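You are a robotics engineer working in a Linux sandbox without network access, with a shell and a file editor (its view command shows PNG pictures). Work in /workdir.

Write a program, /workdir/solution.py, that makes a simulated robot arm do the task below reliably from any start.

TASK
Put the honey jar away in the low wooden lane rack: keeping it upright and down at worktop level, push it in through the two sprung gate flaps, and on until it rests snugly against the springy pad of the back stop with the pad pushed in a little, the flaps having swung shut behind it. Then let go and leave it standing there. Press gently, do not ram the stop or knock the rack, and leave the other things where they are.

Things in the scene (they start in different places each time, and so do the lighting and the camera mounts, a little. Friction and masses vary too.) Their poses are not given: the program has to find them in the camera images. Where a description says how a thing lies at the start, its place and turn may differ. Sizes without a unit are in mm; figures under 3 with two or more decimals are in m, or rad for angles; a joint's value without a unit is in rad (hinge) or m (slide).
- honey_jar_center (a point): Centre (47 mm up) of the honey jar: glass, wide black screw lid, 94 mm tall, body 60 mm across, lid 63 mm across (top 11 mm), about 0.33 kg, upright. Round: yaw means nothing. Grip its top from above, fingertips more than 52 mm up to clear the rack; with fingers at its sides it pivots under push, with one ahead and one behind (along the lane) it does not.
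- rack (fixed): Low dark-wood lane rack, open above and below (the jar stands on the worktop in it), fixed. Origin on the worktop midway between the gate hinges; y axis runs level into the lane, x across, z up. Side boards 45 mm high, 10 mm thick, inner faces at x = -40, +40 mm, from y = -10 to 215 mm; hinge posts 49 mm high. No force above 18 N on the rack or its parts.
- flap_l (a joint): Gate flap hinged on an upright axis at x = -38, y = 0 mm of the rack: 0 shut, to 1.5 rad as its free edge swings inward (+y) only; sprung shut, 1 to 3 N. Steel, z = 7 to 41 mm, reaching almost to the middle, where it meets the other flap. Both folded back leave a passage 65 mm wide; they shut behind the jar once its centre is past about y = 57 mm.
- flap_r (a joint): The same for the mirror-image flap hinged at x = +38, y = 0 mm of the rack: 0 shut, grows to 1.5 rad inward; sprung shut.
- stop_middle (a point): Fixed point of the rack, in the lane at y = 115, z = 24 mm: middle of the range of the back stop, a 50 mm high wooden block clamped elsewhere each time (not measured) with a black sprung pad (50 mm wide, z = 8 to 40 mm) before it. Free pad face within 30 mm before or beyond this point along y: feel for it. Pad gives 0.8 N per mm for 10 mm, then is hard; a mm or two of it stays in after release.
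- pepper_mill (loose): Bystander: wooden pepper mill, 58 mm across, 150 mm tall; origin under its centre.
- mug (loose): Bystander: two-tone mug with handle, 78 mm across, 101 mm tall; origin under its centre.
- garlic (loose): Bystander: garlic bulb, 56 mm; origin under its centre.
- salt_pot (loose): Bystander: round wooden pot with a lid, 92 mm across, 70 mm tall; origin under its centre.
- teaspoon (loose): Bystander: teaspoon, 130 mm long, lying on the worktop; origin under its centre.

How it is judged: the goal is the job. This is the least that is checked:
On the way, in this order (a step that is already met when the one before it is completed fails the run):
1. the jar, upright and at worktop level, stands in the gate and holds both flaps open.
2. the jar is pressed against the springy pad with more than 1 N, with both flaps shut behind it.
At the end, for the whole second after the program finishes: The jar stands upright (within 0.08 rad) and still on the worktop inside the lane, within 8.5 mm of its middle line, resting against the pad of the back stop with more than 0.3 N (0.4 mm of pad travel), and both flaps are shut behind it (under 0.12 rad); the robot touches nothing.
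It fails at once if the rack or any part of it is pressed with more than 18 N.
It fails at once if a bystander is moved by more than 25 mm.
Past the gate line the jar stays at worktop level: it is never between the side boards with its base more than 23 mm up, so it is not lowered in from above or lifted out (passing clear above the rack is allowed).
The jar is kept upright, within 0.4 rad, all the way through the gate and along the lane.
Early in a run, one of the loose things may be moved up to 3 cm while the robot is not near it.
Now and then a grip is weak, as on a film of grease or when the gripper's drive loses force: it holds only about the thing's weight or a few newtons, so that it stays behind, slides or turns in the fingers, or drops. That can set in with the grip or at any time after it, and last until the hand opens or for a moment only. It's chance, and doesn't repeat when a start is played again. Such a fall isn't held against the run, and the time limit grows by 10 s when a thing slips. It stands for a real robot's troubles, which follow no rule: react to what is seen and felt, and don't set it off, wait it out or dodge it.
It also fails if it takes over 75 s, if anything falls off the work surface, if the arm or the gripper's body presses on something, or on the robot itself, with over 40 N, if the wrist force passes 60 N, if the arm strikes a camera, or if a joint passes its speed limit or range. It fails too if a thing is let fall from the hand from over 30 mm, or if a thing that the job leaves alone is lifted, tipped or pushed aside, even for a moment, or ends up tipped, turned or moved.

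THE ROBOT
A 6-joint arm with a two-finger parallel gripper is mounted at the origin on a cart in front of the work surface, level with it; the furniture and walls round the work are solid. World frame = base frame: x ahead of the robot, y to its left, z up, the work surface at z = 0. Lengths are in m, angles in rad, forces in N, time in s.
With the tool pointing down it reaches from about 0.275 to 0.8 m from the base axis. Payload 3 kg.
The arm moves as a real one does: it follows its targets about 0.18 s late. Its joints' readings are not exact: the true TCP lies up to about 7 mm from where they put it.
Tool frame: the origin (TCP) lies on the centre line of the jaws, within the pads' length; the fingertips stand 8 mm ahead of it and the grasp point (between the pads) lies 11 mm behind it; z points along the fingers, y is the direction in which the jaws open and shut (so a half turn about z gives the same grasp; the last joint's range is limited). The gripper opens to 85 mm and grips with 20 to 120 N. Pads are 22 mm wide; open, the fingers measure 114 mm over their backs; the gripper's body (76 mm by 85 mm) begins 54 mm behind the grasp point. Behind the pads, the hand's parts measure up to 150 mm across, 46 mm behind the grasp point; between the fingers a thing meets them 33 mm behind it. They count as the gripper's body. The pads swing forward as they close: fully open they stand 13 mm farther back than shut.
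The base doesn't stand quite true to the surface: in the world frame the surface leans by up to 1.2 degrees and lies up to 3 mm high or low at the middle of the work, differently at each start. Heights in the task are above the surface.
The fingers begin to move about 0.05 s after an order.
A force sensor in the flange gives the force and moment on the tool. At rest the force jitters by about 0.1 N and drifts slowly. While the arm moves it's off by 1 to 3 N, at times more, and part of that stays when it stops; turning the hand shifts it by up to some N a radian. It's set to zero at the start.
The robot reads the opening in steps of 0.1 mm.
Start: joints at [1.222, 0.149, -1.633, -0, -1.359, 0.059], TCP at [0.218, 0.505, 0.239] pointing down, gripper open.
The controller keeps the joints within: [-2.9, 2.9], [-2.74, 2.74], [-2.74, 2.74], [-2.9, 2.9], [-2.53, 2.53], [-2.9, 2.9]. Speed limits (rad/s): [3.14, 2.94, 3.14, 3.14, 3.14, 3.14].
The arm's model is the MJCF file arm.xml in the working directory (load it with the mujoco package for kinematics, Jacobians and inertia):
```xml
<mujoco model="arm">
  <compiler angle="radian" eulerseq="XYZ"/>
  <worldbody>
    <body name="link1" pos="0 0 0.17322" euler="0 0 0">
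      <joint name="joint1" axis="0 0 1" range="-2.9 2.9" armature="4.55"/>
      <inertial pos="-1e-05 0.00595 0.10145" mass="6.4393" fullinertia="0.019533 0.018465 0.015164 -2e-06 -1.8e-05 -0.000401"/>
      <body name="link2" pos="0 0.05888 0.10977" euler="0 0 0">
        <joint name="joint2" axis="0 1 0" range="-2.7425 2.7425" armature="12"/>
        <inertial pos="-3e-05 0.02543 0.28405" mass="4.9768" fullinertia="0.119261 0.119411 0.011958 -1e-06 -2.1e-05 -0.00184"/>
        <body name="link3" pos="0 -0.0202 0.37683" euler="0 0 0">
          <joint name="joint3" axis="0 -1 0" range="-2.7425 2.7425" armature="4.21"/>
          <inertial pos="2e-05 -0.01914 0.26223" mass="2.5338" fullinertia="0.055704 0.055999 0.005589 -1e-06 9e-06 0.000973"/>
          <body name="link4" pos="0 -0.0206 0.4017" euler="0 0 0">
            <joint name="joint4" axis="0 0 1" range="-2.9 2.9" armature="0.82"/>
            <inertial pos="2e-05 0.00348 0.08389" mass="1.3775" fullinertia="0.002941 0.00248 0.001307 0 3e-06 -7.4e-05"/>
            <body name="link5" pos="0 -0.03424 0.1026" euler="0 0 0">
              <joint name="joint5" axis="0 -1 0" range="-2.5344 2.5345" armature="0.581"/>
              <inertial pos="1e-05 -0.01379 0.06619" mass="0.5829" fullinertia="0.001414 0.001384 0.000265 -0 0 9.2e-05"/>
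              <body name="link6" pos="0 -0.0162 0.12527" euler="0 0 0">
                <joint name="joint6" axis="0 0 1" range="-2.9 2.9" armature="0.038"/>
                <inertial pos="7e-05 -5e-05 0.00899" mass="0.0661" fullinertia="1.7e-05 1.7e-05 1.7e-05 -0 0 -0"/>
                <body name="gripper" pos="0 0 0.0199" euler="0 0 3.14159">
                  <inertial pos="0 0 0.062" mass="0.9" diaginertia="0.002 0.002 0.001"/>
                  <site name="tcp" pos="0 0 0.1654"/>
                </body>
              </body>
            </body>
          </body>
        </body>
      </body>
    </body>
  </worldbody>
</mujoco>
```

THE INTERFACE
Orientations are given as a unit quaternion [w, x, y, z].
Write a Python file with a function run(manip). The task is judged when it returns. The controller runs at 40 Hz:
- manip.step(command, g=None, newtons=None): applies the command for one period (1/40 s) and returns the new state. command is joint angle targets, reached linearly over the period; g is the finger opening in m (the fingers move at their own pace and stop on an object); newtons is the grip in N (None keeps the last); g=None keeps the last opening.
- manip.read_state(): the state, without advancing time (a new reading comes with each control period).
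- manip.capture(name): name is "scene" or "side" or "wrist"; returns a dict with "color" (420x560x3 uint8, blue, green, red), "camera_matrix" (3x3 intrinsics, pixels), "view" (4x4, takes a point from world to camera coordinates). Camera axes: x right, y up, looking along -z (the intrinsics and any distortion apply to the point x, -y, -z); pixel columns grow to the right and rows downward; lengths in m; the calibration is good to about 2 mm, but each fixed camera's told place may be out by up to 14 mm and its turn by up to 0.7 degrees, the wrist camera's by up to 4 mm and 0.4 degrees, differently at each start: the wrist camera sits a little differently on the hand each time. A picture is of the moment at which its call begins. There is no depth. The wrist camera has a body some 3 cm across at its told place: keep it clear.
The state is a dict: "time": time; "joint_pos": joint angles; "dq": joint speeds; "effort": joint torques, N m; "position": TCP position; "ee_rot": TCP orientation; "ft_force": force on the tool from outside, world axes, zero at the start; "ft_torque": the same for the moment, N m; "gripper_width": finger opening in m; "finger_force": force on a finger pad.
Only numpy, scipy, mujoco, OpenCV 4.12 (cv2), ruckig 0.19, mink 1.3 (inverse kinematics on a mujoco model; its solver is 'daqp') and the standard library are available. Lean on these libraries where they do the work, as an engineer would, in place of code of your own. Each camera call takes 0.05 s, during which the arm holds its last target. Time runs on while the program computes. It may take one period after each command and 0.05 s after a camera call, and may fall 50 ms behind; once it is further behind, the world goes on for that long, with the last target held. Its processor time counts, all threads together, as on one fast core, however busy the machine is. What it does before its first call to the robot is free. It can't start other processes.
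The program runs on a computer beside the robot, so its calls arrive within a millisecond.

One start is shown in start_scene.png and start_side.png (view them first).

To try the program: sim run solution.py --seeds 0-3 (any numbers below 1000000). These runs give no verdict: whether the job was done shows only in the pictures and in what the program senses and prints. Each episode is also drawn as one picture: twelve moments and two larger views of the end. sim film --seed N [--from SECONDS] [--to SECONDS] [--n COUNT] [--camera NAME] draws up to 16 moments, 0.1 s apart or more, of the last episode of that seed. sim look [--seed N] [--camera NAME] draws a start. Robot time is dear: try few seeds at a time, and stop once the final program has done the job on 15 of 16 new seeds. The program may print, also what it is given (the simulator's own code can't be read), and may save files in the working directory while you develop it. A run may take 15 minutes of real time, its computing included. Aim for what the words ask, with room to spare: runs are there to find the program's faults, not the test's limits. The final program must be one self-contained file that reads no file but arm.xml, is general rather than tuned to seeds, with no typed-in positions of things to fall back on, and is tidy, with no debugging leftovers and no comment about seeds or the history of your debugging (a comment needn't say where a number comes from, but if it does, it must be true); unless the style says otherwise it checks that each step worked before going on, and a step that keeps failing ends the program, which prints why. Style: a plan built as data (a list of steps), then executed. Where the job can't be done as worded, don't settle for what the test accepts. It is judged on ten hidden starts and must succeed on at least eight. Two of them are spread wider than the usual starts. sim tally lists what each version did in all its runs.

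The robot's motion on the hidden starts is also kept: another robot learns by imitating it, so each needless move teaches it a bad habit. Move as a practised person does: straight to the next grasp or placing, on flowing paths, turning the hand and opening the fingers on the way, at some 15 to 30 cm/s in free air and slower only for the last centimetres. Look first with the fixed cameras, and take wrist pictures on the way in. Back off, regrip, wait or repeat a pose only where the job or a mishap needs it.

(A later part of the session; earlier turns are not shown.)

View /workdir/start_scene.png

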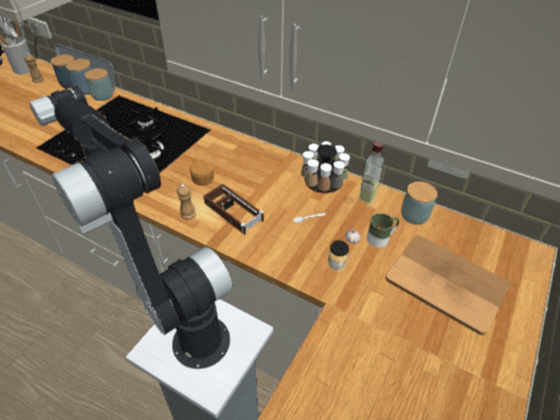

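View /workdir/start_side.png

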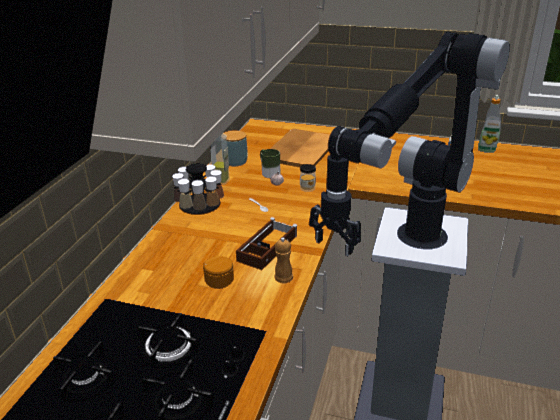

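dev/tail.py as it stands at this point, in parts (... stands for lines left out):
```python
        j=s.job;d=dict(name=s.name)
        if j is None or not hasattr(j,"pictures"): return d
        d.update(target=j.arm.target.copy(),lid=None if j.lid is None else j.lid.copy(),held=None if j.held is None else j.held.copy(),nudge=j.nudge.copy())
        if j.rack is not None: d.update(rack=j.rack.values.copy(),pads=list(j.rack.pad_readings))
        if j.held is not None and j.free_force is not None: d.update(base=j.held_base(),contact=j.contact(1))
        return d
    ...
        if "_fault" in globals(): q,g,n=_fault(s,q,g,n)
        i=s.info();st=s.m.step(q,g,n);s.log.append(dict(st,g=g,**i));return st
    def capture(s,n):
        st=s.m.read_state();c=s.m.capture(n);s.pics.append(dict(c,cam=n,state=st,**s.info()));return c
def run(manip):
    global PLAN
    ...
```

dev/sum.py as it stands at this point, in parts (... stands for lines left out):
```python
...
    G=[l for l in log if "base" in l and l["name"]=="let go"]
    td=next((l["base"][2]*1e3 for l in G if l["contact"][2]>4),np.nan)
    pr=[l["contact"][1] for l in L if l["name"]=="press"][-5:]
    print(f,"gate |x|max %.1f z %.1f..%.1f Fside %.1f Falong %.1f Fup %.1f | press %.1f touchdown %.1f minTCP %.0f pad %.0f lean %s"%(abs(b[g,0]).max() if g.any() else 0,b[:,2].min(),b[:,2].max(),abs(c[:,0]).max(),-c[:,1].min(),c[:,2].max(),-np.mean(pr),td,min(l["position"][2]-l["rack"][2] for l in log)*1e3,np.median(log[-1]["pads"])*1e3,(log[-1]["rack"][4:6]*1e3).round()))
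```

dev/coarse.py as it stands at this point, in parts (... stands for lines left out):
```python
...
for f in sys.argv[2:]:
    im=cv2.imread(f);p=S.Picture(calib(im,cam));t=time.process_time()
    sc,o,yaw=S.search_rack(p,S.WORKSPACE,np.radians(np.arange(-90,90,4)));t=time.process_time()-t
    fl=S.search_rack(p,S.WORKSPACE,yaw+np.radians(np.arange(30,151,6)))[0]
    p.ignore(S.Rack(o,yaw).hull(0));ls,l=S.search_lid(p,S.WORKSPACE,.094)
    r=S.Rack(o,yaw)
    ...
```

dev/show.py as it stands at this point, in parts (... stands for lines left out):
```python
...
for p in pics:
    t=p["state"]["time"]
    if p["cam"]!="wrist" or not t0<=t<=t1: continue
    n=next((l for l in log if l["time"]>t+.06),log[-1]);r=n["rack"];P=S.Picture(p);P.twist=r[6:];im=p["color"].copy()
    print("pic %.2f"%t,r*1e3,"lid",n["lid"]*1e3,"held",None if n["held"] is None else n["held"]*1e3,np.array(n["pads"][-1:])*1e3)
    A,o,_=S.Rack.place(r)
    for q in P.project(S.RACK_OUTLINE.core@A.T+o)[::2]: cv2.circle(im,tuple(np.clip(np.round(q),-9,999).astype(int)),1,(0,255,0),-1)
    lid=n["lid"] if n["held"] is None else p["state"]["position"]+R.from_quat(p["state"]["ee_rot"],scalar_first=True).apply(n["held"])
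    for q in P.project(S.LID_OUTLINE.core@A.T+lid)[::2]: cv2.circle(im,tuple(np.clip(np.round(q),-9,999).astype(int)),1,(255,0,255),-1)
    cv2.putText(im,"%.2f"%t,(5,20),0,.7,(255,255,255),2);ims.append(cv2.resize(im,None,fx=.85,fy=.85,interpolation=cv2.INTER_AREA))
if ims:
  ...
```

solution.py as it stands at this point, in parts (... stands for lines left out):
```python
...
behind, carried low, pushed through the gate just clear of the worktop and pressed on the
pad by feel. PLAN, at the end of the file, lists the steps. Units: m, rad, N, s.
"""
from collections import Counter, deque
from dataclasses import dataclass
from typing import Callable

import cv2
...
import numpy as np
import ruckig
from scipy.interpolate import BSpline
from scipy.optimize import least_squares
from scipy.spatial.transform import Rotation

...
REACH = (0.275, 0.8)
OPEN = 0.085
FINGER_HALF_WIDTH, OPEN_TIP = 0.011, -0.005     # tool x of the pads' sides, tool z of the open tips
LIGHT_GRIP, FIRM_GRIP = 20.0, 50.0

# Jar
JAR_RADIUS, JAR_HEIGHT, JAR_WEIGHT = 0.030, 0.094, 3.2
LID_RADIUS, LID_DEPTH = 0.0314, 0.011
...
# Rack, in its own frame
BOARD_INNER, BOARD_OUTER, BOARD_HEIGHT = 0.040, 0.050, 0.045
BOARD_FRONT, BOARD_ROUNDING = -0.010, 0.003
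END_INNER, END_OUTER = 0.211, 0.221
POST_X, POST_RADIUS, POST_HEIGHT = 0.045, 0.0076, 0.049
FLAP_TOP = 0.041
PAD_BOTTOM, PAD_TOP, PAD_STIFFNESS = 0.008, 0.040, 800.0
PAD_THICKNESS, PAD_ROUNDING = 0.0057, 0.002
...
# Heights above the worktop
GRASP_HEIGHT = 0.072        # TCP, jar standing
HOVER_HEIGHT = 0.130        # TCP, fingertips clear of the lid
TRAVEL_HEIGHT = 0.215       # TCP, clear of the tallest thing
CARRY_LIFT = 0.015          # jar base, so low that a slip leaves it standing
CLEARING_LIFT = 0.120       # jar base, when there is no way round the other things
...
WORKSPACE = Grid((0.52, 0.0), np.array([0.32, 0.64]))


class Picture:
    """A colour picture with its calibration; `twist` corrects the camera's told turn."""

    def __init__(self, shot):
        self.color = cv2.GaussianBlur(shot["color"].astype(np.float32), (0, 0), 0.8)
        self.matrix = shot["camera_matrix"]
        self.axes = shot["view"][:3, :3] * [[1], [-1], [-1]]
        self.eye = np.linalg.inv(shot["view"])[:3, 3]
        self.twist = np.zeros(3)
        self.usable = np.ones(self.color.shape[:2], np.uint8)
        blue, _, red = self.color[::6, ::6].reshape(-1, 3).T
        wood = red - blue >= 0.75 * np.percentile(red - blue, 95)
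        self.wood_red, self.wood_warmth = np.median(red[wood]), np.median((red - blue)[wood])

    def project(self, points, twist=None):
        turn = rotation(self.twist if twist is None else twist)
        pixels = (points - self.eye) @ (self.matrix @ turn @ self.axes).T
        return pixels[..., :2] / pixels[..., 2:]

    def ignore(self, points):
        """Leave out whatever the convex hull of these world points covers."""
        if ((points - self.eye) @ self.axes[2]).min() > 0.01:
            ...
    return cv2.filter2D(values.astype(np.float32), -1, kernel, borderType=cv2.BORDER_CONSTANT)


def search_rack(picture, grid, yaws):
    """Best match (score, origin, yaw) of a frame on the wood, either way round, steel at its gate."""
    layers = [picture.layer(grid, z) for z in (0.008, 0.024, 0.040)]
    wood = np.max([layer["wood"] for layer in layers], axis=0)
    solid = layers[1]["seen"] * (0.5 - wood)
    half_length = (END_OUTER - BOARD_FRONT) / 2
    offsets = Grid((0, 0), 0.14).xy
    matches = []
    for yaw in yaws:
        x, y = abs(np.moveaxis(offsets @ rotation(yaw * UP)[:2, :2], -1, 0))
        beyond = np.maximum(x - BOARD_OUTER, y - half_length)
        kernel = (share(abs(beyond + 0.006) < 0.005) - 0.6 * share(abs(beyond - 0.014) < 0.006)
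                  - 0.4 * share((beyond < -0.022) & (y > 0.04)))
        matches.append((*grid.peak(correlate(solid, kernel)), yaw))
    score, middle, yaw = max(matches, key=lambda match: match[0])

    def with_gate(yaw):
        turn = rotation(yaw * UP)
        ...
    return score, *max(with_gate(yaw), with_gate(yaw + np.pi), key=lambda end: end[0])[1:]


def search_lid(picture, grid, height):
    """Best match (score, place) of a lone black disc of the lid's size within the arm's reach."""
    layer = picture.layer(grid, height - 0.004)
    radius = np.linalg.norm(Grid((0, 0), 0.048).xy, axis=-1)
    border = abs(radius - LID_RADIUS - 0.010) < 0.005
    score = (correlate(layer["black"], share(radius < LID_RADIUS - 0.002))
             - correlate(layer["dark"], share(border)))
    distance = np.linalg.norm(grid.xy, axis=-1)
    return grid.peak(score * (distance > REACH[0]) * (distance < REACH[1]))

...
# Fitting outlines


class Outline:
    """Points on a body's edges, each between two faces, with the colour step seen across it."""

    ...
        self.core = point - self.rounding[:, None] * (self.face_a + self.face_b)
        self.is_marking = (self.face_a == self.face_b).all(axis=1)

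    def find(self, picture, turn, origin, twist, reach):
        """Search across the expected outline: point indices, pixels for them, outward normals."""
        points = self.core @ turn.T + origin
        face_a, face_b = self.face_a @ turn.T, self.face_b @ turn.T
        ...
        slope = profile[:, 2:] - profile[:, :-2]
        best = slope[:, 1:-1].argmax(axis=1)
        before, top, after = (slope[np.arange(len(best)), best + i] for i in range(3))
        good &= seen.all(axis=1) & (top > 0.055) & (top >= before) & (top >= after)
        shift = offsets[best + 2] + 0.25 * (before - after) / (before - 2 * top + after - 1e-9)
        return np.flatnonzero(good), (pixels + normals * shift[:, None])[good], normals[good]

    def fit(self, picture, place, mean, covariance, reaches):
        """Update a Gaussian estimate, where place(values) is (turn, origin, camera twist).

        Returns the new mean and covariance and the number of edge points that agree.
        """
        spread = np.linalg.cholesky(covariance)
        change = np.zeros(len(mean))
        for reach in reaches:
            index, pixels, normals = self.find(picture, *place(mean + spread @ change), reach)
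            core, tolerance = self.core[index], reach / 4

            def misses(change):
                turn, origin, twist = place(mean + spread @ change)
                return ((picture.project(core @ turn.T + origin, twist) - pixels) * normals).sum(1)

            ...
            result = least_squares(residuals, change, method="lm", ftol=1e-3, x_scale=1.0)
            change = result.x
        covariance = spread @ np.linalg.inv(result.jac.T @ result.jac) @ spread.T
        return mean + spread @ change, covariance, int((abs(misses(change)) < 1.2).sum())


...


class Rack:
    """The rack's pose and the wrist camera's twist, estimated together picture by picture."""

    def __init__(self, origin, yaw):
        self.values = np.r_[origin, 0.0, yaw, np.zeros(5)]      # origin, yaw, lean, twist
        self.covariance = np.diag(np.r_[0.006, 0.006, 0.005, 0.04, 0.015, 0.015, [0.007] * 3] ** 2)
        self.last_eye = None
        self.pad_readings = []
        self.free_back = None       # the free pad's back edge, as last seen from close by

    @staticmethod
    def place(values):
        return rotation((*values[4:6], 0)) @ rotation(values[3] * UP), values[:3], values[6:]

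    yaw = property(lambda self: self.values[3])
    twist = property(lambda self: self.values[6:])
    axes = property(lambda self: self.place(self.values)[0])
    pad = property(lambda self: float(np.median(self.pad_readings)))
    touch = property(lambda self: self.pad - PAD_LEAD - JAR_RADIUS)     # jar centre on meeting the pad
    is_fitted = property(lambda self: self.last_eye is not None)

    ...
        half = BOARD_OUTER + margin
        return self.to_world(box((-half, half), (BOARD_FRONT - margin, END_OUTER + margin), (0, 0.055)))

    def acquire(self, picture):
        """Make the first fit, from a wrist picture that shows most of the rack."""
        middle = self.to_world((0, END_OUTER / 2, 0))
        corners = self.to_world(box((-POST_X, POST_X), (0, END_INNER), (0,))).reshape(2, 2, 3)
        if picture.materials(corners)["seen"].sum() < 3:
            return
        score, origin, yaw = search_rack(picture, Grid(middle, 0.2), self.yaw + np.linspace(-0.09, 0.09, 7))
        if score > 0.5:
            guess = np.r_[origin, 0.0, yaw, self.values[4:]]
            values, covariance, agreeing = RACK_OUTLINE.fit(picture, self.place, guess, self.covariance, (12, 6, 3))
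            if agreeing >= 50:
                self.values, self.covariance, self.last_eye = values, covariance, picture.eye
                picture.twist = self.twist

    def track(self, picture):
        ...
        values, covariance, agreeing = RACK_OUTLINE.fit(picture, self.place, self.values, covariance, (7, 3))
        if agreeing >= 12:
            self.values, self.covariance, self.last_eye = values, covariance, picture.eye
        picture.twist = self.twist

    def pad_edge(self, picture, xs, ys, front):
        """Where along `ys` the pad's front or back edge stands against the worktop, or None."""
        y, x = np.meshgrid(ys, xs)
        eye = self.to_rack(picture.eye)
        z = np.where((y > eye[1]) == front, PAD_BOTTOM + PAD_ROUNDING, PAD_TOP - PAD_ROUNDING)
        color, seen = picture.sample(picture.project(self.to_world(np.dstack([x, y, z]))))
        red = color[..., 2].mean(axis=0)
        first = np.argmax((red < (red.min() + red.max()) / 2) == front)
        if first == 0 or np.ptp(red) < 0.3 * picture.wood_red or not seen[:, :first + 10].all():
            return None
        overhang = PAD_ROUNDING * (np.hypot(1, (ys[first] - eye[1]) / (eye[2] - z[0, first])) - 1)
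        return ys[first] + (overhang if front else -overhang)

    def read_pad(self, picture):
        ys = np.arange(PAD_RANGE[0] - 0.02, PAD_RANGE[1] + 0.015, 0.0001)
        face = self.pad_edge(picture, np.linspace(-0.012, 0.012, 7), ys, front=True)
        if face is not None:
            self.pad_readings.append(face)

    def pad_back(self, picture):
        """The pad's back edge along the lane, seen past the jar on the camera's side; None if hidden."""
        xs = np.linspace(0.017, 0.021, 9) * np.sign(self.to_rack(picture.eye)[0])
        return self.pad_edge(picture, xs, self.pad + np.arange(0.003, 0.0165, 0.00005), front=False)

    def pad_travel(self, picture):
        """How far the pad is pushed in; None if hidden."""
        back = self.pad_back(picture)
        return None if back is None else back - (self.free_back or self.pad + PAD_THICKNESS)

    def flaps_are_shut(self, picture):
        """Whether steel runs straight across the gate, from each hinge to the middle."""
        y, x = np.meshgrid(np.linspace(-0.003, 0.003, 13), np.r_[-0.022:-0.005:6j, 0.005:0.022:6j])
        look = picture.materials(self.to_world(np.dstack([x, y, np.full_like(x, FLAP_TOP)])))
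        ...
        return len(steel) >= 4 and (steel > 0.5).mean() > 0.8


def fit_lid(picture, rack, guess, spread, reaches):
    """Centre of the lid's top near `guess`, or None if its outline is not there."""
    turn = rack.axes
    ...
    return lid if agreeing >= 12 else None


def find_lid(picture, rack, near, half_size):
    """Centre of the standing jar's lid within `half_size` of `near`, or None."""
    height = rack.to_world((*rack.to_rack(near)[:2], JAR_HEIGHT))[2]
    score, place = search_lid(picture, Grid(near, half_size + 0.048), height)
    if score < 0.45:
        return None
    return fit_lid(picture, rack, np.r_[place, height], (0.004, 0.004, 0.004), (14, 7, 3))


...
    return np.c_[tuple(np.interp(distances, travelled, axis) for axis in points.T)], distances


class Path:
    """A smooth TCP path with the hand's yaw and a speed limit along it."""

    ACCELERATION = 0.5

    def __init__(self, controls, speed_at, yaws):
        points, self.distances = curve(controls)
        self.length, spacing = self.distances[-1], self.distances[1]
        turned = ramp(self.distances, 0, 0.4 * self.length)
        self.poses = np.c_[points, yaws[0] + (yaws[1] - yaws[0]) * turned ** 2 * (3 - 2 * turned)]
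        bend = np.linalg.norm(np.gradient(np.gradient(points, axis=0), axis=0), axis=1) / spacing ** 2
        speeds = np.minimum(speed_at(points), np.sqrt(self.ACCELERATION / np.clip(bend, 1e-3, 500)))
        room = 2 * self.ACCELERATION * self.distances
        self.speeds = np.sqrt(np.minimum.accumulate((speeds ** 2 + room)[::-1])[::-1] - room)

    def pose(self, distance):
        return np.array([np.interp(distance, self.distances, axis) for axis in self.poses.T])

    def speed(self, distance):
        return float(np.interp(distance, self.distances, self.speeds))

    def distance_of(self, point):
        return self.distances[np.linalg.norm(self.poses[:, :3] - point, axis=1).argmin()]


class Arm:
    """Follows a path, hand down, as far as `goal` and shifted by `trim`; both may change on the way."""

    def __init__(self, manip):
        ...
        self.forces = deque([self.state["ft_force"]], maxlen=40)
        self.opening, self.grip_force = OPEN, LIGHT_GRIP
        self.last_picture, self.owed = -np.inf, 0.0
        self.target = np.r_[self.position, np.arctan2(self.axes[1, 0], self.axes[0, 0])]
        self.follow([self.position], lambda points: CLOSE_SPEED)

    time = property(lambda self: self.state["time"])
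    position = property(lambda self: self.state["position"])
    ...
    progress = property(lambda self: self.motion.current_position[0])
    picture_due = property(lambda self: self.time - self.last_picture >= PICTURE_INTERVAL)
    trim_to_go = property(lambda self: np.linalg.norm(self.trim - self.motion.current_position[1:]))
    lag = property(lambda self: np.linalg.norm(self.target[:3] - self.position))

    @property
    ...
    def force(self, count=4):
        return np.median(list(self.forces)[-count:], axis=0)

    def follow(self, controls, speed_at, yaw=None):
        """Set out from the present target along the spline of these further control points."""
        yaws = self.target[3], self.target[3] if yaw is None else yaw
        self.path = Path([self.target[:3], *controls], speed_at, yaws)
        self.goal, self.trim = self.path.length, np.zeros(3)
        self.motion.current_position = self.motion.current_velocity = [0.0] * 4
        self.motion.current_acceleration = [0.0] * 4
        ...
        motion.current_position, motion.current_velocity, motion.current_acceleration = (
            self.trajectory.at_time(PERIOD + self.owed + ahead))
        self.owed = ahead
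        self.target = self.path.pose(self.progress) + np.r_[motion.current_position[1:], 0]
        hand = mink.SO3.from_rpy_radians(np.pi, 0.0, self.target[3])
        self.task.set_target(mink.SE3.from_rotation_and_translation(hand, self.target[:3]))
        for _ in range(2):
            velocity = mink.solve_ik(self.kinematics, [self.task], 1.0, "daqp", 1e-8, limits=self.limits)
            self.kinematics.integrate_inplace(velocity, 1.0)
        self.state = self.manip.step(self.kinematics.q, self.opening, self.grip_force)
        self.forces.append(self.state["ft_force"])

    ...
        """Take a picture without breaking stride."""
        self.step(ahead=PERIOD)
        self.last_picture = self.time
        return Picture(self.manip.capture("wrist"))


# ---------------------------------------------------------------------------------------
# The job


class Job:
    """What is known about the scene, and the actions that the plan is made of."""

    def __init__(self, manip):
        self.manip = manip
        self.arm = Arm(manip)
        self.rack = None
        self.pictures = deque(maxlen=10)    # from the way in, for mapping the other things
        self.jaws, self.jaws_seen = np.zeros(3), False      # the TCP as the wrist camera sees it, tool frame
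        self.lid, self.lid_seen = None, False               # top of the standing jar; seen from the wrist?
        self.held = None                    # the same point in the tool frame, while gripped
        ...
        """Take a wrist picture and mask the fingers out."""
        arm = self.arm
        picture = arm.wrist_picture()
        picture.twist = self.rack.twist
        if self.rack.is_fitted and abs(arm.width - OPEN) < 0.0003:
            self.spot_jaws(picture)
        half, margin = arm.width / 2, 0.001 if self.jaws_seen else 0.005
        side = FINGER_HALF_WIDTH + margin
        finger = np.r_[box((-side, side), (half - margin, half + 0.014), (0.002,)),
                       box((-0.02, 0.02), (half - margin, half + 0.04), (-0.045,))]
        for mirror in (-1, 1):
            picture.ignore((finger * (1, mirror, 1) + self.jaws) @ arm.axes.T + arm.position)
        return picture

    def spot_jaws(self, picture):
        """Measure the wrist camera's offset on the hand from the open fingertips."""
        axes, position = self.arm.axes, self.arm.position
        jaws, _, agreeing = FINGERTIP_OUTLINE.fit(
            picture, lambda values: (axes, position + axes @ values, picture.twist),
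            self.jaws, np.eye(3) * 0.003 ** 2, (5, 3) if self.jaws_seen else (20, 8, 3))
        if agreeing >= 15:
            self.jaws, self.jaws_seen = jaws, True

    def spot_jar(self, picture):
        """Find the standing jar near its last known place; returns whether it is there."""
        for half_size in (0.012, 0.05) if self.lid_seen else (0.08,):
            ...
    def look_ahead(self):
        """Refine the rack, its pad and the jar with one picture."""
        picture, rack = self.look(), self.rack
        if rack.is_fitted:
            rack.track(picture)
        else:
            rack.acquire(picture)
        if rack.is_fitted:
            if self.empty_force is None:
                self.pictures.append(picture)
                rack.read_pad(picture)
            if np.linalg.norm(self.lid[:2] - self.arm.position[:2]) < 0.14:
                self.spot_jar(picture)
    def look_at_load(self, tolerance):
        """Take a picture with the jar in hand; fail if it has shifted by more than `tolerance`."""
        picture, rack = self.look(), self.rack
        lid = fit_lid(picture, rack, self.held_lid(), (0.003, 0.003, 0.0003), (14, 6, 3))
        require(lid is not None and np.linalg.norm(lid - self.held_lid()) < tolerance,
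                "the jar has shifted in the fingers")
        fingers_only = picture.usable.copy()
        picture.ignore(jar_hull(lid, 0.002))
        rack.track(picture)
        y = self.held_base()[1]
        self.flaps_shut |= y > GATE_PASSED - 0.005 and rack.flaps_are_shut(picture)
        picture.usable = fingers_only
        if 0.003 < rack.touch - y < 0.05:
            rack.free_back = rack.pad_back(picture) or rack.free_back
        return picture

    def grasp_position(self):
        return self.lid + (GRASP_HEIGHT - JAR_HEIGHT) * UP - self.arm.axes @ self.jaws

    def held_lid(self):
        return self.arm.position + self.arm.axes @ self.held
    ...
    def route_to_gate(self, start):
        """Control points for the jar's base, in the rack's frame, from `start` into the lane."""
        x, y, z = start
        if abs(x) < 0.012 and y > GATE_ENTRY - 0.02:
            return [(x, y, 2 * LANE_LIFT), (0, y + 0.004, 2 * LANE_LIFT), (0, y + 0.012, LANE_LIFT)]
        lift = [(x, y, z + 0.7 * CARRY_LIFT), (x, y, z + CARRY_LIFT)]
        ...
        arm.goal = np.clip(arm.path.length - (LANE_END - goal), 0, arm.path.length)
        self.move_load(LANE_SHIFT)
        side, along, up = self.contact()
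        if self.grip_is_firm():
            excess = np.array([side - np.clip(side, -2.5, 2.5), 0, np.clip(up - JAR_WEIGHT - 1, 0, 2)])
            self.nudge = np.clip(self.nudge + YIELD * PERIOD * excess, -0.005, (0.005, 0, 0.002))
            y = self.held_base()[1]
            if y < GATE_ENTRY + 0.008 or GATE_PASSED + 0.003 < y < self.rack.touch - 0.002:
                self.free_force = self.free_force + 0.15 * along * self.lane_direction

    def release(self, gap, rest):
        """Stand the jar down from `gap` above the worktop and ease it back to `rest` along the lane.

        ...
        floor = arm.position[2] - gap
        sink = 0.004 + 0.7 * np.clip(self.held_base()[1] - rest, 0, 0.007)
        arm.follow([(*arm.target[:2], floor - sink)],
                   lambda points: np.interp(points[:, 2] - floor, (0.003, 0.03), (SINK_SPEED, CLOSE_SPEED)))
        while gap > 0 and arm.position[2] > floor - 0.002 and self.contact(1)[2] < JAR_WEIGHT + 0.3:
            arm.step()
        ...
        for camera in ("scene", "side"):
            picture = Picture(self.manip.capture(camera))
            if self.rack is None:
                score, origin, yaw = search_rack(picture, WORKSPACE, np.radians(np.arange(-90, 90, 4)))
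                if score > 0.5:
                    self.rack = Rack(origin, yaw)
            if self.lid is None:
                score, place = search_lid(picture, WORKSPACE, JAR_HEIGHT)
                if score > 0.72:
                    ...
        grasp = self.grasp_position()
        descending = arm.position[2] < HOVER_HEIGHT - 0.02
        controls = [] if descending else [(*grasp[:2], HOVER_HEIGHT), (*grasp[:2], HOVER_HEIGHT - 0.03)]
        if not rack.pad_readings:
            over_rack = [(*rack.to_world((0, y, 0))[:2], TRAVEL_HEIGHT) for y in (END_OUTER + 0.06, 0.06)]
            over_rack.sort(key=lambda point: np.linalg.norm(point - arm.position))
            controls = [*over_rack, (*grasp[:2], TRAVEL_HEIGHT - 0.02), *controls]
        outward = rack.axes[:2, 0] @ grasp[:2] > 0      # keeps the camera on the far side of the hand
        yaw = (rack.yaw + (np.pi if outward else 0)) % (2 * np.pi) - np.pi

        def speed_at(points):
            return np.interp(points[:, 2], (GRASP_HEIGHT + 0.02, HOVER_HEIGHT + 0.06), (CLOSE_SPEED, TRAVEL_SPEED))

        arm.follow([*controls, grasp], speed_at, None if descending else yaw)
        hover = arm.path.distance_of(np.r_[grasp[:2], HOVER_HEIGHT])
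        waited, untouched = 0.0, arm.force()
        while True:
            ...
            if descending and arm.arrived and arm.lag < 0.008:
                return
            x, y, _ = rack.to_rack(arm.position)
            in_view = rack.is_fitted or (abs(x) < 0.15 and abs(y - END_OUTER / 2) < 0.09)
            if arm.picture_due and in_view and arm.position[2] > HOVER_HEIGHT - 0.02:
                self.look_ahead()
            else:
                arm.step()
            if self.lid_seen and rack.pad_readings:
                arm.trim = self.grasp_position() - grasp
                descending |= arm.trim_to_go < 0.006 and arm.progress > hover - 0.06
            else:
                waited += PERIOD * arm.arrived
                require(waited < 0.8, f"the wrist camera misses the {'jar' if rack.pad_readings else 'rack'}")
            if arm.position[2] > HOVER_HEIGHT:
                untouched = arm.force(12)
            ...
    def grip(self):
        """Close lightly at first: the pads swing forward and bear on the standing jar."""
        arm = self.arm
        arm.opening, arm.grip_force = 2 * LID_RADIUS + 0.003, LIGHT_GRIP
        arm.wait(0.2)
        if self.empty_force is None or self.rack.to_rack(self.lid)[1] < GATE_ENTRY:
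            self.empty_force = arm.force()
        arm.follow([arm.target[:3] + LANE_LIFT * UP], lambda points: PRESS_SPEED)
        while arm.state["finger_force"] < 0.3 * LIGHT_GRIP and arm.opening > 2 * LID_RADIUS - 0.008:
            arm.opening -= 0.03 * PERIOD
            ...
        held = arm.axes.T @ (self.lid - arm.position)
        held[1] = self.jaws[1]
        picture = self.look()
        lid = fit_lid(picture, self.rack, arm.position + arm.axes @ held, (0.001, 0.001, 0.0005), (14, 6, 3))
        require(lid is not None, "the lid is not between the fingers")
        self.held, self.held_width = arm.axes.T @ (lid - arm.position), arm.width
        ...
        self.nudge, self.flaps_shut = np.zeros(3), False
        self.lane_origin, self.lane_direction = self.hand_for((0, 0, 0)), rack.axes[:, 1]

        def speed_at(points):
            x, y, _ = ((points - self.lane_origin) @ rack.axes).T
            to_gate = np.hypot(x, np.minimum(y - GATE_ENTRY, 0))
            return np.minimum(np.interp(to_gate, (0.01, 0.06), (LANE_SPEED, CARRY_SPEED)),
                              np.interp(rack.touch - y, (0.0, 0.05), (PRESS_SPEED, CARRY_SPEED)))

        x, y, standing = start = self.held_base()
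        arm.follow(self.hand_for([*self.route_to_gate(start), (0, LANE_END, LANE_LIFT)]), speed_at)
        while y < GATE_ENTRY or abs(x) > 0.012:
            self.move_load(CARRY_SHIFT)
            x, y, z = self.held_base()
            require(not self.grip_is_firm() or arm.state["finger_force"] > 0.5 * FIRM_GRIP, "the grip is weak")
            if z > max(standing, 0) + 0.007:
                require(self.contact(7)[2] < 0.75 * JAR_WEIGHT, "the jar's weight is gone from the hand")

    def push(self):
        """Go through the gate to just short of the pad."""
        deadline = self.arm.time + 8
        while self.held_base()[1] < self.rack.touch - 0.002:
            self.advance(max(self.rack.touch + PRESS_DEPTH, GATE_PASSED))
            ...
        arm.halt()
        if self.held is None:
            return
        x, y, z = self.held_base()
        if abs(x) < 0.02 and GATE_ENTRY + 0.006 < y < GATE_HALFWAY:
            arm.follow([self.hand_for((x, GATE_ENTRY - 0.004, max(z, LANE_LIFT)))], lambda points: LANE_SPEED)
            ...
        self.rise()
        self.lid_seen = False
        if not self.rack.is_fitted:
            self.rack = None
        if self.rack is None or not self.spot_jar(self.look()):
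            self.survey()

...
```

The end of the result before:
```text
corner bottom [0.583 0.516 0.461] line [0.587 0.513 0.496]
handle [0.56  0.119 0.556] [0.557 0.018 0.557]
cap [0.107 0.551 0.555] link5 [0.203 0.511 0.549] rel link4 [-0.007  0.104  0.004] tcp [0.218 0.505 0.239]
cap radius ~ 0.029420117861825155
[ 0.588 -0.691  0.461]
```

```bash
cd /workdir; cp solution.py dev/v1.py; python - <<'E'
s=open("solution.py").read()
def rep(a,b,n=1):
    global s
    assert s.count(a)>=1,a
    s=s.replace(a,b)
def between(a,b,new):
    global s
    i=s.index(a);j=s.index(b,i);s=s[:i]+new+s[j:]
rep("from collections import","import copy\nfrom collections import")
rep("LIGHT_GRIP, FIRM_GRIP = 20.0, 50.0\n","LIGHT_GRIP, FIRM_GRIP = 20.0, 50.0\nHAND_LEAN = 0.26            # about the jaws' axis; keeps the wrist back from the wall cupboards\n")
rep("TRAVEL_HEIGHT = 0.215 ","TRAVEL_HEIGHT = 0.205 ")
between("class Picture:","        blue, _, red = self.color",'''class Picture:
    """A colour picture with its calibration.

    `correction` is a small turn of the camera followed by the time by which the picture of
    a moving camera lags its told pose, owing to motion blur.
    """

    def __init__(self, shot):
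        self.color = cv2.GaussianBlur(shot["color"].astype(np.float32), (0, 0), 0.8)
        self.matrix = shot["camera_matrix"]
        self.axes = shot["view"][:3, :3] * [[1], [-1], [-1]]
        self.eye = np.linalg.inv(shot["view"])[:3, 3]
        self.velocity, self.spin, self.correction = np.zeros(3), np.zeros(3), np.zeros(4)
        self.usable = np.ones(self.color.shape[:2], np.uint8)
''')
between("    def project","    def ignore",'''    def of_hand(self):
        """The same picture, for things that move with the camera and so do not lag."""
        view = copy.copy(self)
        view.velocity = view.spin = np.zeros(3)
        return view

    def project(self, points, correction=None):
        *twist, delay = self.correction if correction is None else correction
        turn = rotation(twist + self.axes @ self.spin * delay)
        pixels = (points - self.eye + self.velocity * delay) @ (self.matrix @ turn @ self.axes).T
        return pixels[..., :2] / pixels[..., 2:]

''')
rep("turn, origin, twist, reach","turn, origin, correction, reach");rep(", twist)",", correction)");rep("turn, origin, twist = place","turn, origin, correction = place")
rep("camera twist).","camera correction).");rep("the wrist camera's twist","the wrist camera's correction")
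rep("picture.twist","picture.correction");rep("self.twist","self.correction");rep("rack.twist","rack.correction");rep("    twist = property","    correction = property")
rep("and the number of edge points that agree.","the number of edge points that agree and the number in view.");rep("mean and covariance the","mean and covariance, the")
rep('''        good &= seen.all(axis=1) & (top''','''        good &= seen.all(axis=1)
        in_view = int(good.sum())
        good &= (top''')
rep("[good], normals[good]\n","[good], normals[good], in_view\n")
rep('"""Search across the expected outline: point indices, pixels for them, outward normals."""','"""Search across the expected outline: indices, pixels and normals of finds, and the count in view."""')
rep("index, pixels, normals = self.find","index, pixels, normals, in_view = self.find")
rep("return mean + spread @ change, covariance, int((abs(misses(change)) < 1.2).sum())","return Fit(mean + spread @ change, covariance, int((abs(misses(change)) < 1.5).sum()), in_view)")
between('''        """Update a Gaussian estimate''',"        spread = np",'''        """Update a Gaussian estimate, where place(values) is (turn, origin, camera correction)."""
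''')
rep("class Outline:",'''class Fit(NamedTuple):
    values: np.ndarray
    covariance: np.ndarray
    agreeing: int       # edge points that lie on the fitted outline
    in_view: int        # edge points that could have been seen


class Outline:''')
rep("import Callable","import Callable, NamedTuple")
between("def search_rack","def search_lid",'''def search_rack(picture, grid, yaws):
    """Best match (score, middle, yaw) of a frame of the rack's size standing on the wood."""
    layers = [picture.layer(grid, z) for z in (0.008, 0.024, 0.040)]
    solid = layers[1]["seen"] * (0.5 - np.max([layer["wood"] for layer in layers], axis=0))
    offsets = Grid((0, 0), 0.14).xy
    matches = []
    for yaw in yaws:
        x, y = abs(np.moveaxis(offsets @ rotation(yaw * UP)[:2, :2], -1, 0))
        beyond = np.maximum(x - BOARD_OUTER, y - (END_OUTER - RACK_MIDDLE))
        kernel = (share(abs(beyond + 0.006) < 0.005) - 0.6 * share(abs(beyond - 0.014) < 0.006)
                  - 0.4 * share((beyond < -0.022) & (y > 0.04)))
        matches.append((*grid.peak(correlate(solid, kernel)), yaw))
    return max(matches, key=lambda match: match[0])


''')
rep("POST_X, POST_RADIUS","RACK_MIDDLE = (BOARD_FRONT + END_OUTER) / 2\nPOST_X, POST_RADIUS") if False else None
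rep("END_INNER, END_OUTER = 0.211, 0.221\n","END_INNER, END_OUTER = 0.211, 0.221\nRACK_MIDDLE = (BOARD_FRONT + END_OUTER) / 2\n")
between("    border = abs(radius","    distance = np.linalg.norm(grid",'''
    def mean_seen(look, mask):
        return correlate(layer[look], share(mask)) / np.maximum(correlate(layer["seen"], share(mask)), 0.75)

    disc, border = radius < LID_RADIUS - 0.002, abs(radius - LID_RADIUS - 0.010) < 0.005
    score = mean_seen("black", disc) - mean_seen("dark", border)
''')
between("    def __init__(self, origin, yaw)","        self.last_eye = None",'''    def __init__(self, middle, yaw):
        origin = np.r_[middle, 0] - rotation(yaw * UP) @ (0, RACK_MIDDLE, 0)
        self.values = np.r_[origin, yaw, np.zeros(5), 0.008]        # origin, yaw, lean, correction
        self.covariance = np.diag(np.r_[0.008, 0.008, 0.005, 0.04, 0.015, 0.015, [0.007] * 3, 0.010] ** 2)
''')
between("    def acquire","    def pad_edge",'''    def gate_steel(self, picture):
        """How much steel the picture shows near the gate line, which tells one end from the other."""
        x, y = np.meshgrid(np.linspace(-POST_X, POST_X, 19), np.linspace(-0.01, 0.01, 9))
        gate = self.to_world(np.dstack([x, y, np.full_like(x, FLAP_TOP)]))
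        return picture.materials(gate)["steel"].max(axis=0).mean()

    def update(self, picture):
        """Refine the fit with a wrist picture; the first must show most of the rack."""
        if self.is_fitted:
            drift = 0.0003 + 0.004 * np.linalg.norm(picture.eye - self.last_eye)    # joint reading errors
            covariance = self.covariance + np.diag(np.r_[[drift] * 3, np.zeros(7)] ** 2)
            fit = RACK_OUTLINE.fit(picture, self.place, self.values, covariance, (14, 7, 3))
            good = fit.agreeing >= max(12, 0.5 * fit.in_view)
        else:
            grid = Grid(self.to_world((0, RACK_MIDDLE, 0)), 0.2)
            score, middle, yaw = search_rack(picture, grid, self.yaw + np.linspace(-0.09, 0.09, 7))
            fit = RACK_OUTLINE.fit(picture, self.place, Rack(middle, yaw).values, self.covariance, (12, 6, 3))
            good = score > 0.5 and fit.agreeing >= max(50, 0.65 * fit.in_view)
        if good:
            self.values, self.covariance, self.last_eye = fit.values, fit.covariance, picture.eye
        picture.correction = self.correction

''')
between("    def pad_edge","    def flaps_are_shut",'''    def pad_edge(self, picture, xs, ys, front):
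        """Where among the evenly spaced `ys` the pad's front or back edge is, or None."""
        y, x = np.meshgrid(ys, xs)
        eye = self.to_rack(picture.eye)
        z = np.where((y > eye[1]) == front, PAD_BOTTOM + PAD_ROUNDING, PAD_TOP - PAD_ROUNDING)
        color, seen = picture.sample(picture.project(self.to_world(np.dstack([x, y, z]))))
        red = color[..., 2].mean(axis=0) / picture.wood_red
        if front:
            edge = np.argmax(red < (red.min() + red.max()) / 2)
        else:
            edge = np.argmax(gaussian_filter1d(red, 0.0005 / (ys[1] - ys[0]), order=1, mode="nearest"))
        if not 10 < edge < len(ys) - 10 or np.ptp(red) < 0.3 or not seen[:, edge - 10:edge + 10].all():
            return None
        overhang = PAD_ROUNDING * (np.hypot(1, (ys[edge] - eye[1]) / (eye[2] - z[0, edge])) - 1)
        return ys[edge] + (overhang if front else -overhang)

    def read_pad(self, picture):
        """Find the pad's face roughly, from above the empty lane."""
        ys = np.arange(PAD_RANGE[0] - 0.02, PAD_RANGE[1] + 0.015, 0.0001)
        face = self.pad_edge(picture, np.linspace(-0.012, 0.012, 7), ys, front=True)
        if face is not None:
            self.pad_readings.append(face)
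            self.pad = float(np.median(self.pad_readings))

    def pad_travel(self, picture):
        """How far the pad is in, from its back edge on the camera's side of the jar; None if hidden."""
        xs = np.linspace(0.018, 0.022, 9) * np.sign(self.to_rack(picture.eye)[0])
        back = self.pad_edge(picture, xs, self.pad + np.arange(0.0, 0.017, 0.00005), front=False)
        return None if back is None else back - PAD_THICKNESS - self.pad

''')
rep("        self.free_back = None       # the free pad's back edge, as last seen from close by\n","        self.pad = None             # the free pad's face, along the lane\n")
rep("    pad = property(lambda self: float(np.median(self.pad_readings)))\n","")
rep("from scipy.optimize","from scipy.ndimage import gaussian_filter1d\nfrom scipy.optimize")
between("def fit_lid","def find_lid",'''def fit_lid(picture, rack, guess, spread, reaches, least=12):
    """Centre of the lid's top near `guess`, or None if its outline is not there."""
    turn = rack.axes
    fit = LID_OUTLINE.fit(picture, lambda values: (turn, values, picture.correction),
                          guess, np.diag(np.square(spread)), reaches)
    return fit.values if fit.agreeing >= max(least, 0.4 * fit.in_view) else None


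''')
rep("(0.004, 0.004, 0.004), (14, 7, 3))","(0.004, 0.004, 0.002), (14, 7, 3), least=25)")
# motion
between("class Path:","        bend = np",'''class Path:
    """A smooth TCP path; speed_at(points, distances left) limits the speed along it."""

    ACCELERATION = 0.5

    def __init__(self, controls, speed_at):
        points, self.distances = curve(controls)
        self.points, self.length, spacing = points, self.distances[-1], self.distances[1]
''')
rep("speeds = np.minimum(speed_at(points), np.sqrt(self.ACCELERATION / np.clip(bend, 1e-3, 500)))","speeds = np.minimum(speed_at(points, self.length - self.distances),\n                            np.sqrt(self.ACCELERATION / np.clip(bend, 1e-3, 500)))")
rep("def pose(self, distance)","def point(self, distance)");rep("self.poses.T","self.points.T");rep("self.poses[:, :3]","self.points")
rep("Follows a path, hand down, as","Follows a path as")
rep('''        self.target = np.r_[self.position, np.arctan2(self.axes[1, 0], self.axes[0, 0])]
        self.follow([self.position], lambda points: CLOSE_SPEED)
''','''        self.earlier = self.state
        self.target, self.hand = self.position, self.axes
        self.follow([self.position], CLOSE_SPEED)
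''')
between("    def follow","        self.goal, self.trim = self.path",'''    def follow(self, controls, speed, hand=None):
        """Set out from the present target along the spline of these further control points.

        `speed` is a number or a function as for Path. The hand turns to the axes `hand` early on.
        """
        self.path = Path([self.target, *controls], speed if callable(speed) else lambda *_: speed)
        self.first_hand = self.hand
        self.turn = np.zeros(3) if hand is None else Rotation.from_matrix(hand @ self.hand.T).as_rotvec()
''')
between("        self.target = self.path.pose","        for _ in range(2)",'''        self.target = self.path.point(self.progress) + motion.current_position[1:]
        turned = ramp(self.progress, 0, 0.4 * self.path.length)
        self.hand = rotation(self.turn * turned ** 2 * (3 - 2 * turned)) @ self.first_hand
        self.task.set_target(mink.SE3.from_rotation_and_translation(mink.SO3.from_matrix(self.hand), self.target))
''')
rep("        self.state = self.manip.step(","        self.earlier, self.state = self.state, self.manip.step(")
rep('''        return Picture(self.manip.capture("wrist"))
''','''        picture = Picture(self.manip.capture("wrist"))
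        elapsed = self.time - self.earlier["time"]
        before = Rotation.from_quat(self.earlier["ee_rot"], scalar_first=True).as_matrix()
        picture.spin = Rotation.from_matrix(self.axes @ before.T).as_rotvec() / elapsed
        picture.velocity = ((self.position - self.earlier["position"]) / elapsed
                            + np.cross(picture.spin, picture.eye - self.position))
        return picture
''')
rep("target[:3]","target")
import re
s=re.sub(r"lambda points: ([A-Z_]+_SPEED)\)",r"\1)",s)
rep("lambda points: np.interp(points[:, 2] - floor","lambda points, _: np.interp(points[:, 2] - floor")
# job
rep("self.spot_jaws(picture)","self.spot_jaws(picture.of_hand())")
rep("picture.ignore((finger","picture.of_hand().ignore((finger")
between("        jaws, _, agreeing = FINGERTIP","    def spot_jar",'''        fit = FINGERTIP_OUTLINE.fit(picture, lambda values: (axes, position + axes @ values, picture.correction),
                                    self.jaws, np.eye(3) * 0.003 ** 2, (5, 3) if self.jaws_seen else (20, 8, 3))
        if fit.agreeing >= 15:
            self.jaws, self.jaws_seen = fit.values, True

''')
rep('''        if rack.is_fitted:
            rack.track(picture)
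        else:
            rack.acquire(picture)
''',"        rack.update(picture)\n");rep("rack.track(","rack.update(")
rep("lid = fit_lid(picture, rack, self.held_lid()","lid = fit_lid(picture.of_hand(), rack, self.held_lid()")
rep("        picture.ignore(jar_hull(lid, 0.002))","        picture.of_hand().ignore(jar_hull(lid, 0.002))")
rep('''        if 0.003 < rack.touch - y < 0.05:
            rack.free_back = rack.pad_back(picture) or rack.free_back
''','''        if 0.003 < rack.touch - y < 0.06:
            error = rack.pad_travel(picture)
            if error is not None and abs(error) < 0.005 and rack.touch + error - y > 0.001:
                rack.pad += error
''')
rep('''        return self.lid + (GRASP_HEIGHT - JAR_HEIGHT) * UP - self.arm.axes @ self.jaws
''','''        """TCP position that puts the lid's rim midway across the pads."""
        rim = JAR_HEIGHT - LID_DEPTH / 2
        return self.lid - LID_DEPTH / 2 * UP + self.hand @ ((rim - GRASP_HEIGHT) * UP - self.jaws)
''')
rep("        self.rack = None\n        self.pictures","        self.rack = None\n        self.hand = None                    # the tool's axes for the whole job\n        self.pictures")
between("                score, origin, yaw = search_rack","            if self.lid is None:",'''                score, middle, yaw = search_rack(picture, WORKSPACE, np.radians(np.arange(-90, 90, 4)))
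                if score > 0.5:
                    self.rack = max(Rack(middle, yaw), Rack(middle, yaw + np.pi),
                                    key=lambda rack: rack.gate_steel(picture))
                    outward = yaw if rotation(yaw * UP)[:2, 0] @ middle > 0 else yaw + np.pi
                    self.hand = Rotation.from_euler("xyz", (np.pi, -HAND_LEAN, outward)).as_matrix()
''')
between("        if not rack.pad_readings:\n            over_rack","        hover = arm.path",'''        if rack.pad is None:
            over_rack = [(*(rack.to_world((0, y, 0)) - 0.03 * self.hand[:, 0])[:2], TRAVEL_HEIGHT)
                         for y in (END_OUTER + 0.06, 0.06)]
            over_rack.sort(key=lambda point: np.linalg.norm(point - arm.position))
            controls = [*over_rack, (*grasp[:2], TRAVEL_HEIGHT - 0.01), *controls]

        def speed_at(points, _):
            return np.interp(points[:, 2], (GRASP_HEIGHT + 0.02, HOVER_HEIGHT + 0.06), (CLOSE_SPEED, TRAVEL_SPEED))

        arm.follow([*controls, grasp], speed_at, self.hand)
''')
rep("abs(y - END_OUTER / 2) < 0.09","abs(y - RACK_MIDDLE) < 0.07")
rep("if self.lid_seen and rack.pad_readings:","if self.lid_seen and rack.pad is not None:")
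rep("{'jar' if rack.pad_readings else 'rack'}","{'rack' if rack.pad is None else 'jar'}")
rep('''        arm.opening, arm.grip_force = 2 * LID_RADIUS + 0.003, LIGHT_GRIP
        arm.wait(0.2)
''','''        arm.opening, arm.grip_force = 2 * LID_RADIUS + 0.003, LIGHT_GRIP
        lid = fit_lid(self.look(), self.rack, self.lid, (0.003, 0.003, 0.003), (20, 8, 3), least=25)
        self.lid = self.lid if lid is None else lid
        arm.wait(0.125)
''')
rep("lid = fit_lid(picture, self.rack, arm.position","lid = fit_lid(picture.of_hand(), self.rack, arm.position")
between("        def speed_at(points):\n            x, y, _","        x, y, standing",'''        def speed_at(_, left):
            y = LANE_END - left
            return np.minimum(np.interp(GATE_ENTRY - y, (0.01, 0.06), (LANE_SPEED, CARRY_SPEED)),
                              np.interp(rack.touch - y, (0.0, 0.05), (PRESS_SPEED, CARRY_SPEED)))

''')
rep("        x, y, standing = start = self.held_base()\n","        start = base = self.held_base()\n")
rep("while y < GATE_ENTRY or abs(x) > 0.012:","while not in_lane(base):")
rep("            x, y, z = self.held_base()\n            require(not","            base = self.held_base()\n            require(not")
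rep("if z > max(standing, 0) + 0.007:","if base[2] > max(start[2], 0) + 0.007:")
rep("if abs(x) < 0.012 and y > GATE_ENTRY - 0.02:","if in_lane(start, 0.02):")
rep("class Job:",'''def in_lane(base, run_in=0.0):
    """Whether a jar with this base is in the lane or lined up within `run_in` of its gate."""
    x, y, z = base
    return abs(x) < 0.012 and GATE_ENTRY - run_in < y < LANE_END and z < 0.02


class Job:''')
between("        if self.grip_is_firm():\n            excess","    def release",'''        self.nudge[2] = min(self.nudge[2] + YIELD * PERIOD * np.clip(up - JAR_WEIGHT - 1, 0, 2), 0.003)
        if self.grip_is_firm():
            self.nudge[0] = np.clip(self.nudge[0] + YIELD * PERIOD * (side - np.clip(side, -2.5, 2.5)), -0.005, 0.005)
            y = self.held_base()[1]
            if y < GATE_ENTRY + 0.008 or GATE_PASSED + 0.003 < y < self.rack.touch - 0.002:
                self.free_force = self.free_force + 0.15 * along * self.lane_direction

''')
rep('''        deadline = self.arm.time + 8''','''        deadline = self.arm.time + 8''')
open("solution.py","w").write(s)
E
grep -n "twist" solution.py
sed -i 's/P.twist=r\[6:\]/P.correction=r[6:];P.velocity=p.get("vel",np.zeros(3))/; s/for q in P.project(S.LID_OUTLINE/for q in (P if n["held"] is None else P.of_hand()).project(S.LID_OUTLINE/' dev/show.py
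python - <<'E'
s=open("/workdir/dev/tail.py").read()
s=s.replace("state=st,**s.info()","state=st,vel=(s.log[-1]['position']-s.log[-2]['position'])/(s.log[-1]['time']-s.log[-2]['time']) if len(s.log)>1 else np.zeros(3),**s.info()")
s=s.replace("pads=list(j.rack.pad_readings)","pads=[] if j.rack.pad is None else [j.rack.pad]")
open("/workdir/dev/tail.py","w").write(s)
s=open("/workdir/dev/sum.py").read()
s=s.replace('(log[-1]["rack"][4:6]*1e3).round()','(log[-1]["rack"][4:]*1e3).round()')
open("/workdir/dev/sum.py","w").write(s)
s=open("/workdir/dev/coarse.py").read()
s=s.replace("    fl=S.search_rack","    g=[S.Rack(o,yaw+k).gate_steel(p) for k in(0,np.pi)];print(np.round(g,2),end=' ')\n    fl=S.search_rack")
open("/workdir/dev/coarse.py","w").write(s)
E
python dev/coarse.py scene $(for i in $(seq 5 46); do echo pics/look_$i.png; done) | awk '{print $1,$2,$3,$4,$5,$6}' | column -c 200; python dev/coarse.py scene $(for i in $(seq 5 46); do echo pics/look_$i.png; done) | grep -o "lid.\{12\}" | sort | column -c 200
python - <<'E'
import sys;sys.path.insert(0,"/workdir")
import pickle,numpy as np,solution as S
from scipy.spatial.transform import Rotation as R
np.set_printoptions(precision=1,suppress=True,linewidth=200)
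print(R.from_euler("xyz",(np.pi,-.26,0)).as_matrix()*10)
for f in("43575","61858","20589","92649"):
    log,pics=pickle.load(open("/workdir/data/run_%s.pkl"%f,"rb"));print(f)
    v=log[0]["rack"];r=S.Rack((v[:3]+S.rotation(v[3]*S.UP)@(0,S.RACK_MIDDLE,0))[:2],v[3])
    for p in pics[:22]:
        if p["cam"]!="wrist":continue
        k=[i for i,l in enumerate(log) if l["time"]<=p["state"]["time"]+1e-6][-1];a,b=log[k-1],log[k];dt=b["time"]-a["time"]
        P=S.Picture(p);P.spin=(R.from_quat(b["ee_rot"],scalar_first=True)*R.from_quat(a["ee_rot"],scalar_first=True).inv()).as_rotvec()/dt
        P.velocity=(b["position"]-a["position"])/dt+np.cross(P.spin,P.eye-b["position"]);P.correction=r.correction;e=r.last_eye
        r.update(P)
        if p["name"]=="reach" and r.is_fitted:r.read_pad(P)
        if r.last_eye is not e: print("  %.2f"%b["time"],r.values*1e3,r.pad and round(r.pad*1e3,1),p["name"]!="reach" and (r.pad_travel(P) or np.nan)*1e3)
E
```

```text
153:        *twist, delay = self.correction if correction is None else correction
154:        turn = rotation(twist + self.axes @ self.spin * delay)
[[  9.7  -0.    2.6]
 [  0.  -10.   -0. ]
 [  2.6   0.   -9.7]]
43575
  2.14 [450.8 -89.9  -0.7 184.4 -11.3   1.8  -0.6   2.7   0.4   8.9] 98.3 False
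  2.54 [449.4 -88.3  -0.8 181.3 -13.5   1.6  -0.8   4.3  -2.5  13.4] 97.9 False
  2.92 [449.1 -88.4  -0.4 180.3 -14.6   1.8  -0.5   3.9  -3.6  13.2] 98.0 False
  3.29 [448.9 -87.2   0.6 182.7 -18.4   2.8   0.7   1.1  -2.5  20.3] 97.7 False
  3.67 [449.7 -88.    0.  182.3 -19.3   1.1  -1.5   0.4  -3.2  18. ] 97.7 False
  4.04 [450.1 -87.7   0.2 181.3 -19.2   1.5  -1.3   0.9  -4.1  17.5] 97.7 False
  4.42 [449.  -87.1   0.3 181.  -18.1   2.2  -0.8   3.   -4.   14.7] 97.7 False
  4.79 [448.7 -86.8   0.4 180.7 -18.3   3.8  -1.    3.3  -4.1  13.9] 97.7 False
  5.17 [448.7 -86.6   0.  180.9 -18.4   3.7  -1.    3.6  -4.   13.8] 97.7 False
  6.02 [449.1 -86.6  -0.5 180.7 -18.4   3.   -1.9   3.7  -4.2  13.5] 97.7 nan
  6.42 [449.1 -86.5  -0.7 180.7 -18.3   3.2  -1.8   4.   -4.1  13.4] 97.7 nan
  6.79 [448.7 -86.2  -0.8 181.2 -18.7   2.5  -2.2   4.3  -4.   13. ] 97.7 nan
  7.17 [448.9 -86.4  -0.6 180.8 -18.3   2.   -2.6   4.3  -4.3  12.9] 97.7 nan
  7.54 [449.2 -86.6  -0.4 180.5 -17.9   1.4  -2.9   4.4  -4.6  12.9] 97.7 nan
  9.72 [449.4 -87.1  -0.7 180.3 -17.5   1.1  -3.    3.9  -4.8  13. ] 97.7 3.740094946578218
61858
  2.17 [ 495.2 -120.3    0.6  121.3   -1.4    4.7   -0.     0.8   -1.     8.1] 122.8 False
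  2.55 [ 494.6 -117.9    0.3  119.8   -0.3    6.3   -0.4    1.5   -1.9   10.8] 121.8 False
  2.92 [ 494.6 -116.5   -0.1  119.9   -1.6    6.4   -1.6    4.5   -2.1   11.6] 120.9 False
  3.30 [ 494.  -117.1    0.2  118.9   -2.3    5.8   -0.5    4.1   -3.3   10.2] 120.9 False
  3.67 [ 492.9 -117.7    0.3  117.6   -2.4    7.4    1.7    4.7   -4.5    7.5] 120.9 False
  4.05 [ 492.5 -117.4    0.2  117.3   -1.9    9.2    1.9    5.7   -4.6    6.9] 120.9 False
  5.17 [ 492.5 -116.7   -0.1  117.2   -0.6    9.2    1.6    6.9   -4.2    7.2] 120.9 nan
  5.92 [ 492.6 -116.8    0.2  118.3   -2.2    6.     1.9    6.5   -4.1    7. ] 120.9 nan
  6.30 [ 492.4 -116.8    0.3  118.8   -2.4    4.7    2.3    6.1   -3.7    7.4] 120.9 nan
  6.67 [ 492.5 -117.     0.5  118.8   -2.5    3.6    2.3    6.    -3.7    7.4] 120.9 nan
  8.95 [ 492.3 -118.2    0.4  119.7   -3.7    3.     2.6    5.2   -3.3    7.7] 120.9 0.6551804166670949
  9.30 [ 492.3 -118.3    0.4  119.7   -3.7    2.7    2.6    5.    -3.4    7.8] 120.9 4.855237155668143
  11.50 [ 492.3 -118.4    0.4  119.7   -3.8    2.5    2.7    4.9   -3.4    7.8] 120.9 0.5106932868326475
  12.50 [ 492.4 -118.3    0.3  119.9   -4.1    4.5    4.6    4.7   -3.1    7.7] 120.9 0.26744630743194553
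20589
  1.69 [465.7 103.1  -0.9 -96.7   5.   -5.    1.7  -1.   -0.7   7.4] 141.1 False
  2.07 [ 462.2  103.1   -2.  -109.9    9.2   -3.5    2.2    5.5   -5.5    0.5] 141.2 False
  2.44 [ 461.9  103.3   -2.  -110.6    8.8   -3.1    2.4    6.    -6.4    0.9] 141.3 False
  2.82 [ 461.7  103.2   -2.1 -111.1    8.9   -3.2    2.3    6.1   -6.9    0.9] 141.3 False
  8.67 [ 460.3  103.4   -2.  -110.7    9.2   -1.1    4.9    6.1   -6.5    0.9] 141.3 nan
  9.07 [ 460.3  103.4   -2.1 -110.8    9.    -1.1    4.9    6.1   -6.6    0.9] 141.3 nan
  9.47 [ 460.4  103.3   -2.  -110.9    8.9   -1.5    4.9    6.1   -6.7    0.9] 141.3 nan
92649
  1.63 [ 451.8   51.5   -0.5 -208.     3.5    2.3    0.1   -0.4   -0.9    7.9] 122.3 False
  2.01 [ 450.3   52.5   -4.1 -215.2   15.1    4.2    0.3    4.2   -1.3    2.9] 121.8 False
  2.41 [ 450.    53.3   -4.2 -215.9   14.8    3.9    0.4    5.5   -2.2    3.5] 121.4 False
  2.78 [ 449.8   53.4   -4.2 -216.3   14.9    4.     0.3    5.5   -2.8    3.7] 121.4 False
  3.16 [ 449.8   53.7   -4.3 -216.4   15.2    3.9    0.3    5.6   -3.     3.8] 121.4 False
  6.23 [ 448.6   53.9   -4.1 -215.8   15.     5.6    2.4    5.2   -2.8    4.2] 121.4 nan
  6.61 [ 448.6   53.7   -4.1 -215.8   14.9    5.6    2.4    5.1   -2.8    4.3] 121.4 nan
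  6.98 [ 448.6   53.5   -4.1 -215.9   14.8    5.4    2.4    5.    -2.9    4.2] 121.4 nan
  7.36 [ 448.6   53.4   -4.1 -215.9   14.6    5.2    2.5    4.9   -2.9    4.2] 121.4 nan
  8.93 [ 448.5   52.9   -4.4 -216.    14.6    5.2    2.6    4.5   -3.2    4.5] 121.4 -0.16427055265343105
  9.31 [ 448.6   52.9   -4.3 -215.9   14.8    5.1    2.5    4.5   -3.2    4.5] 121.4 0.8612133030966723
  9.51 [ 448.6   52.9   -4.3 -215.9   14.9    5.1    2.5    4.4   -3.2    4.5] 121.4 2.9113987288385963
bash: column: command not found
bash: column: command not found
```

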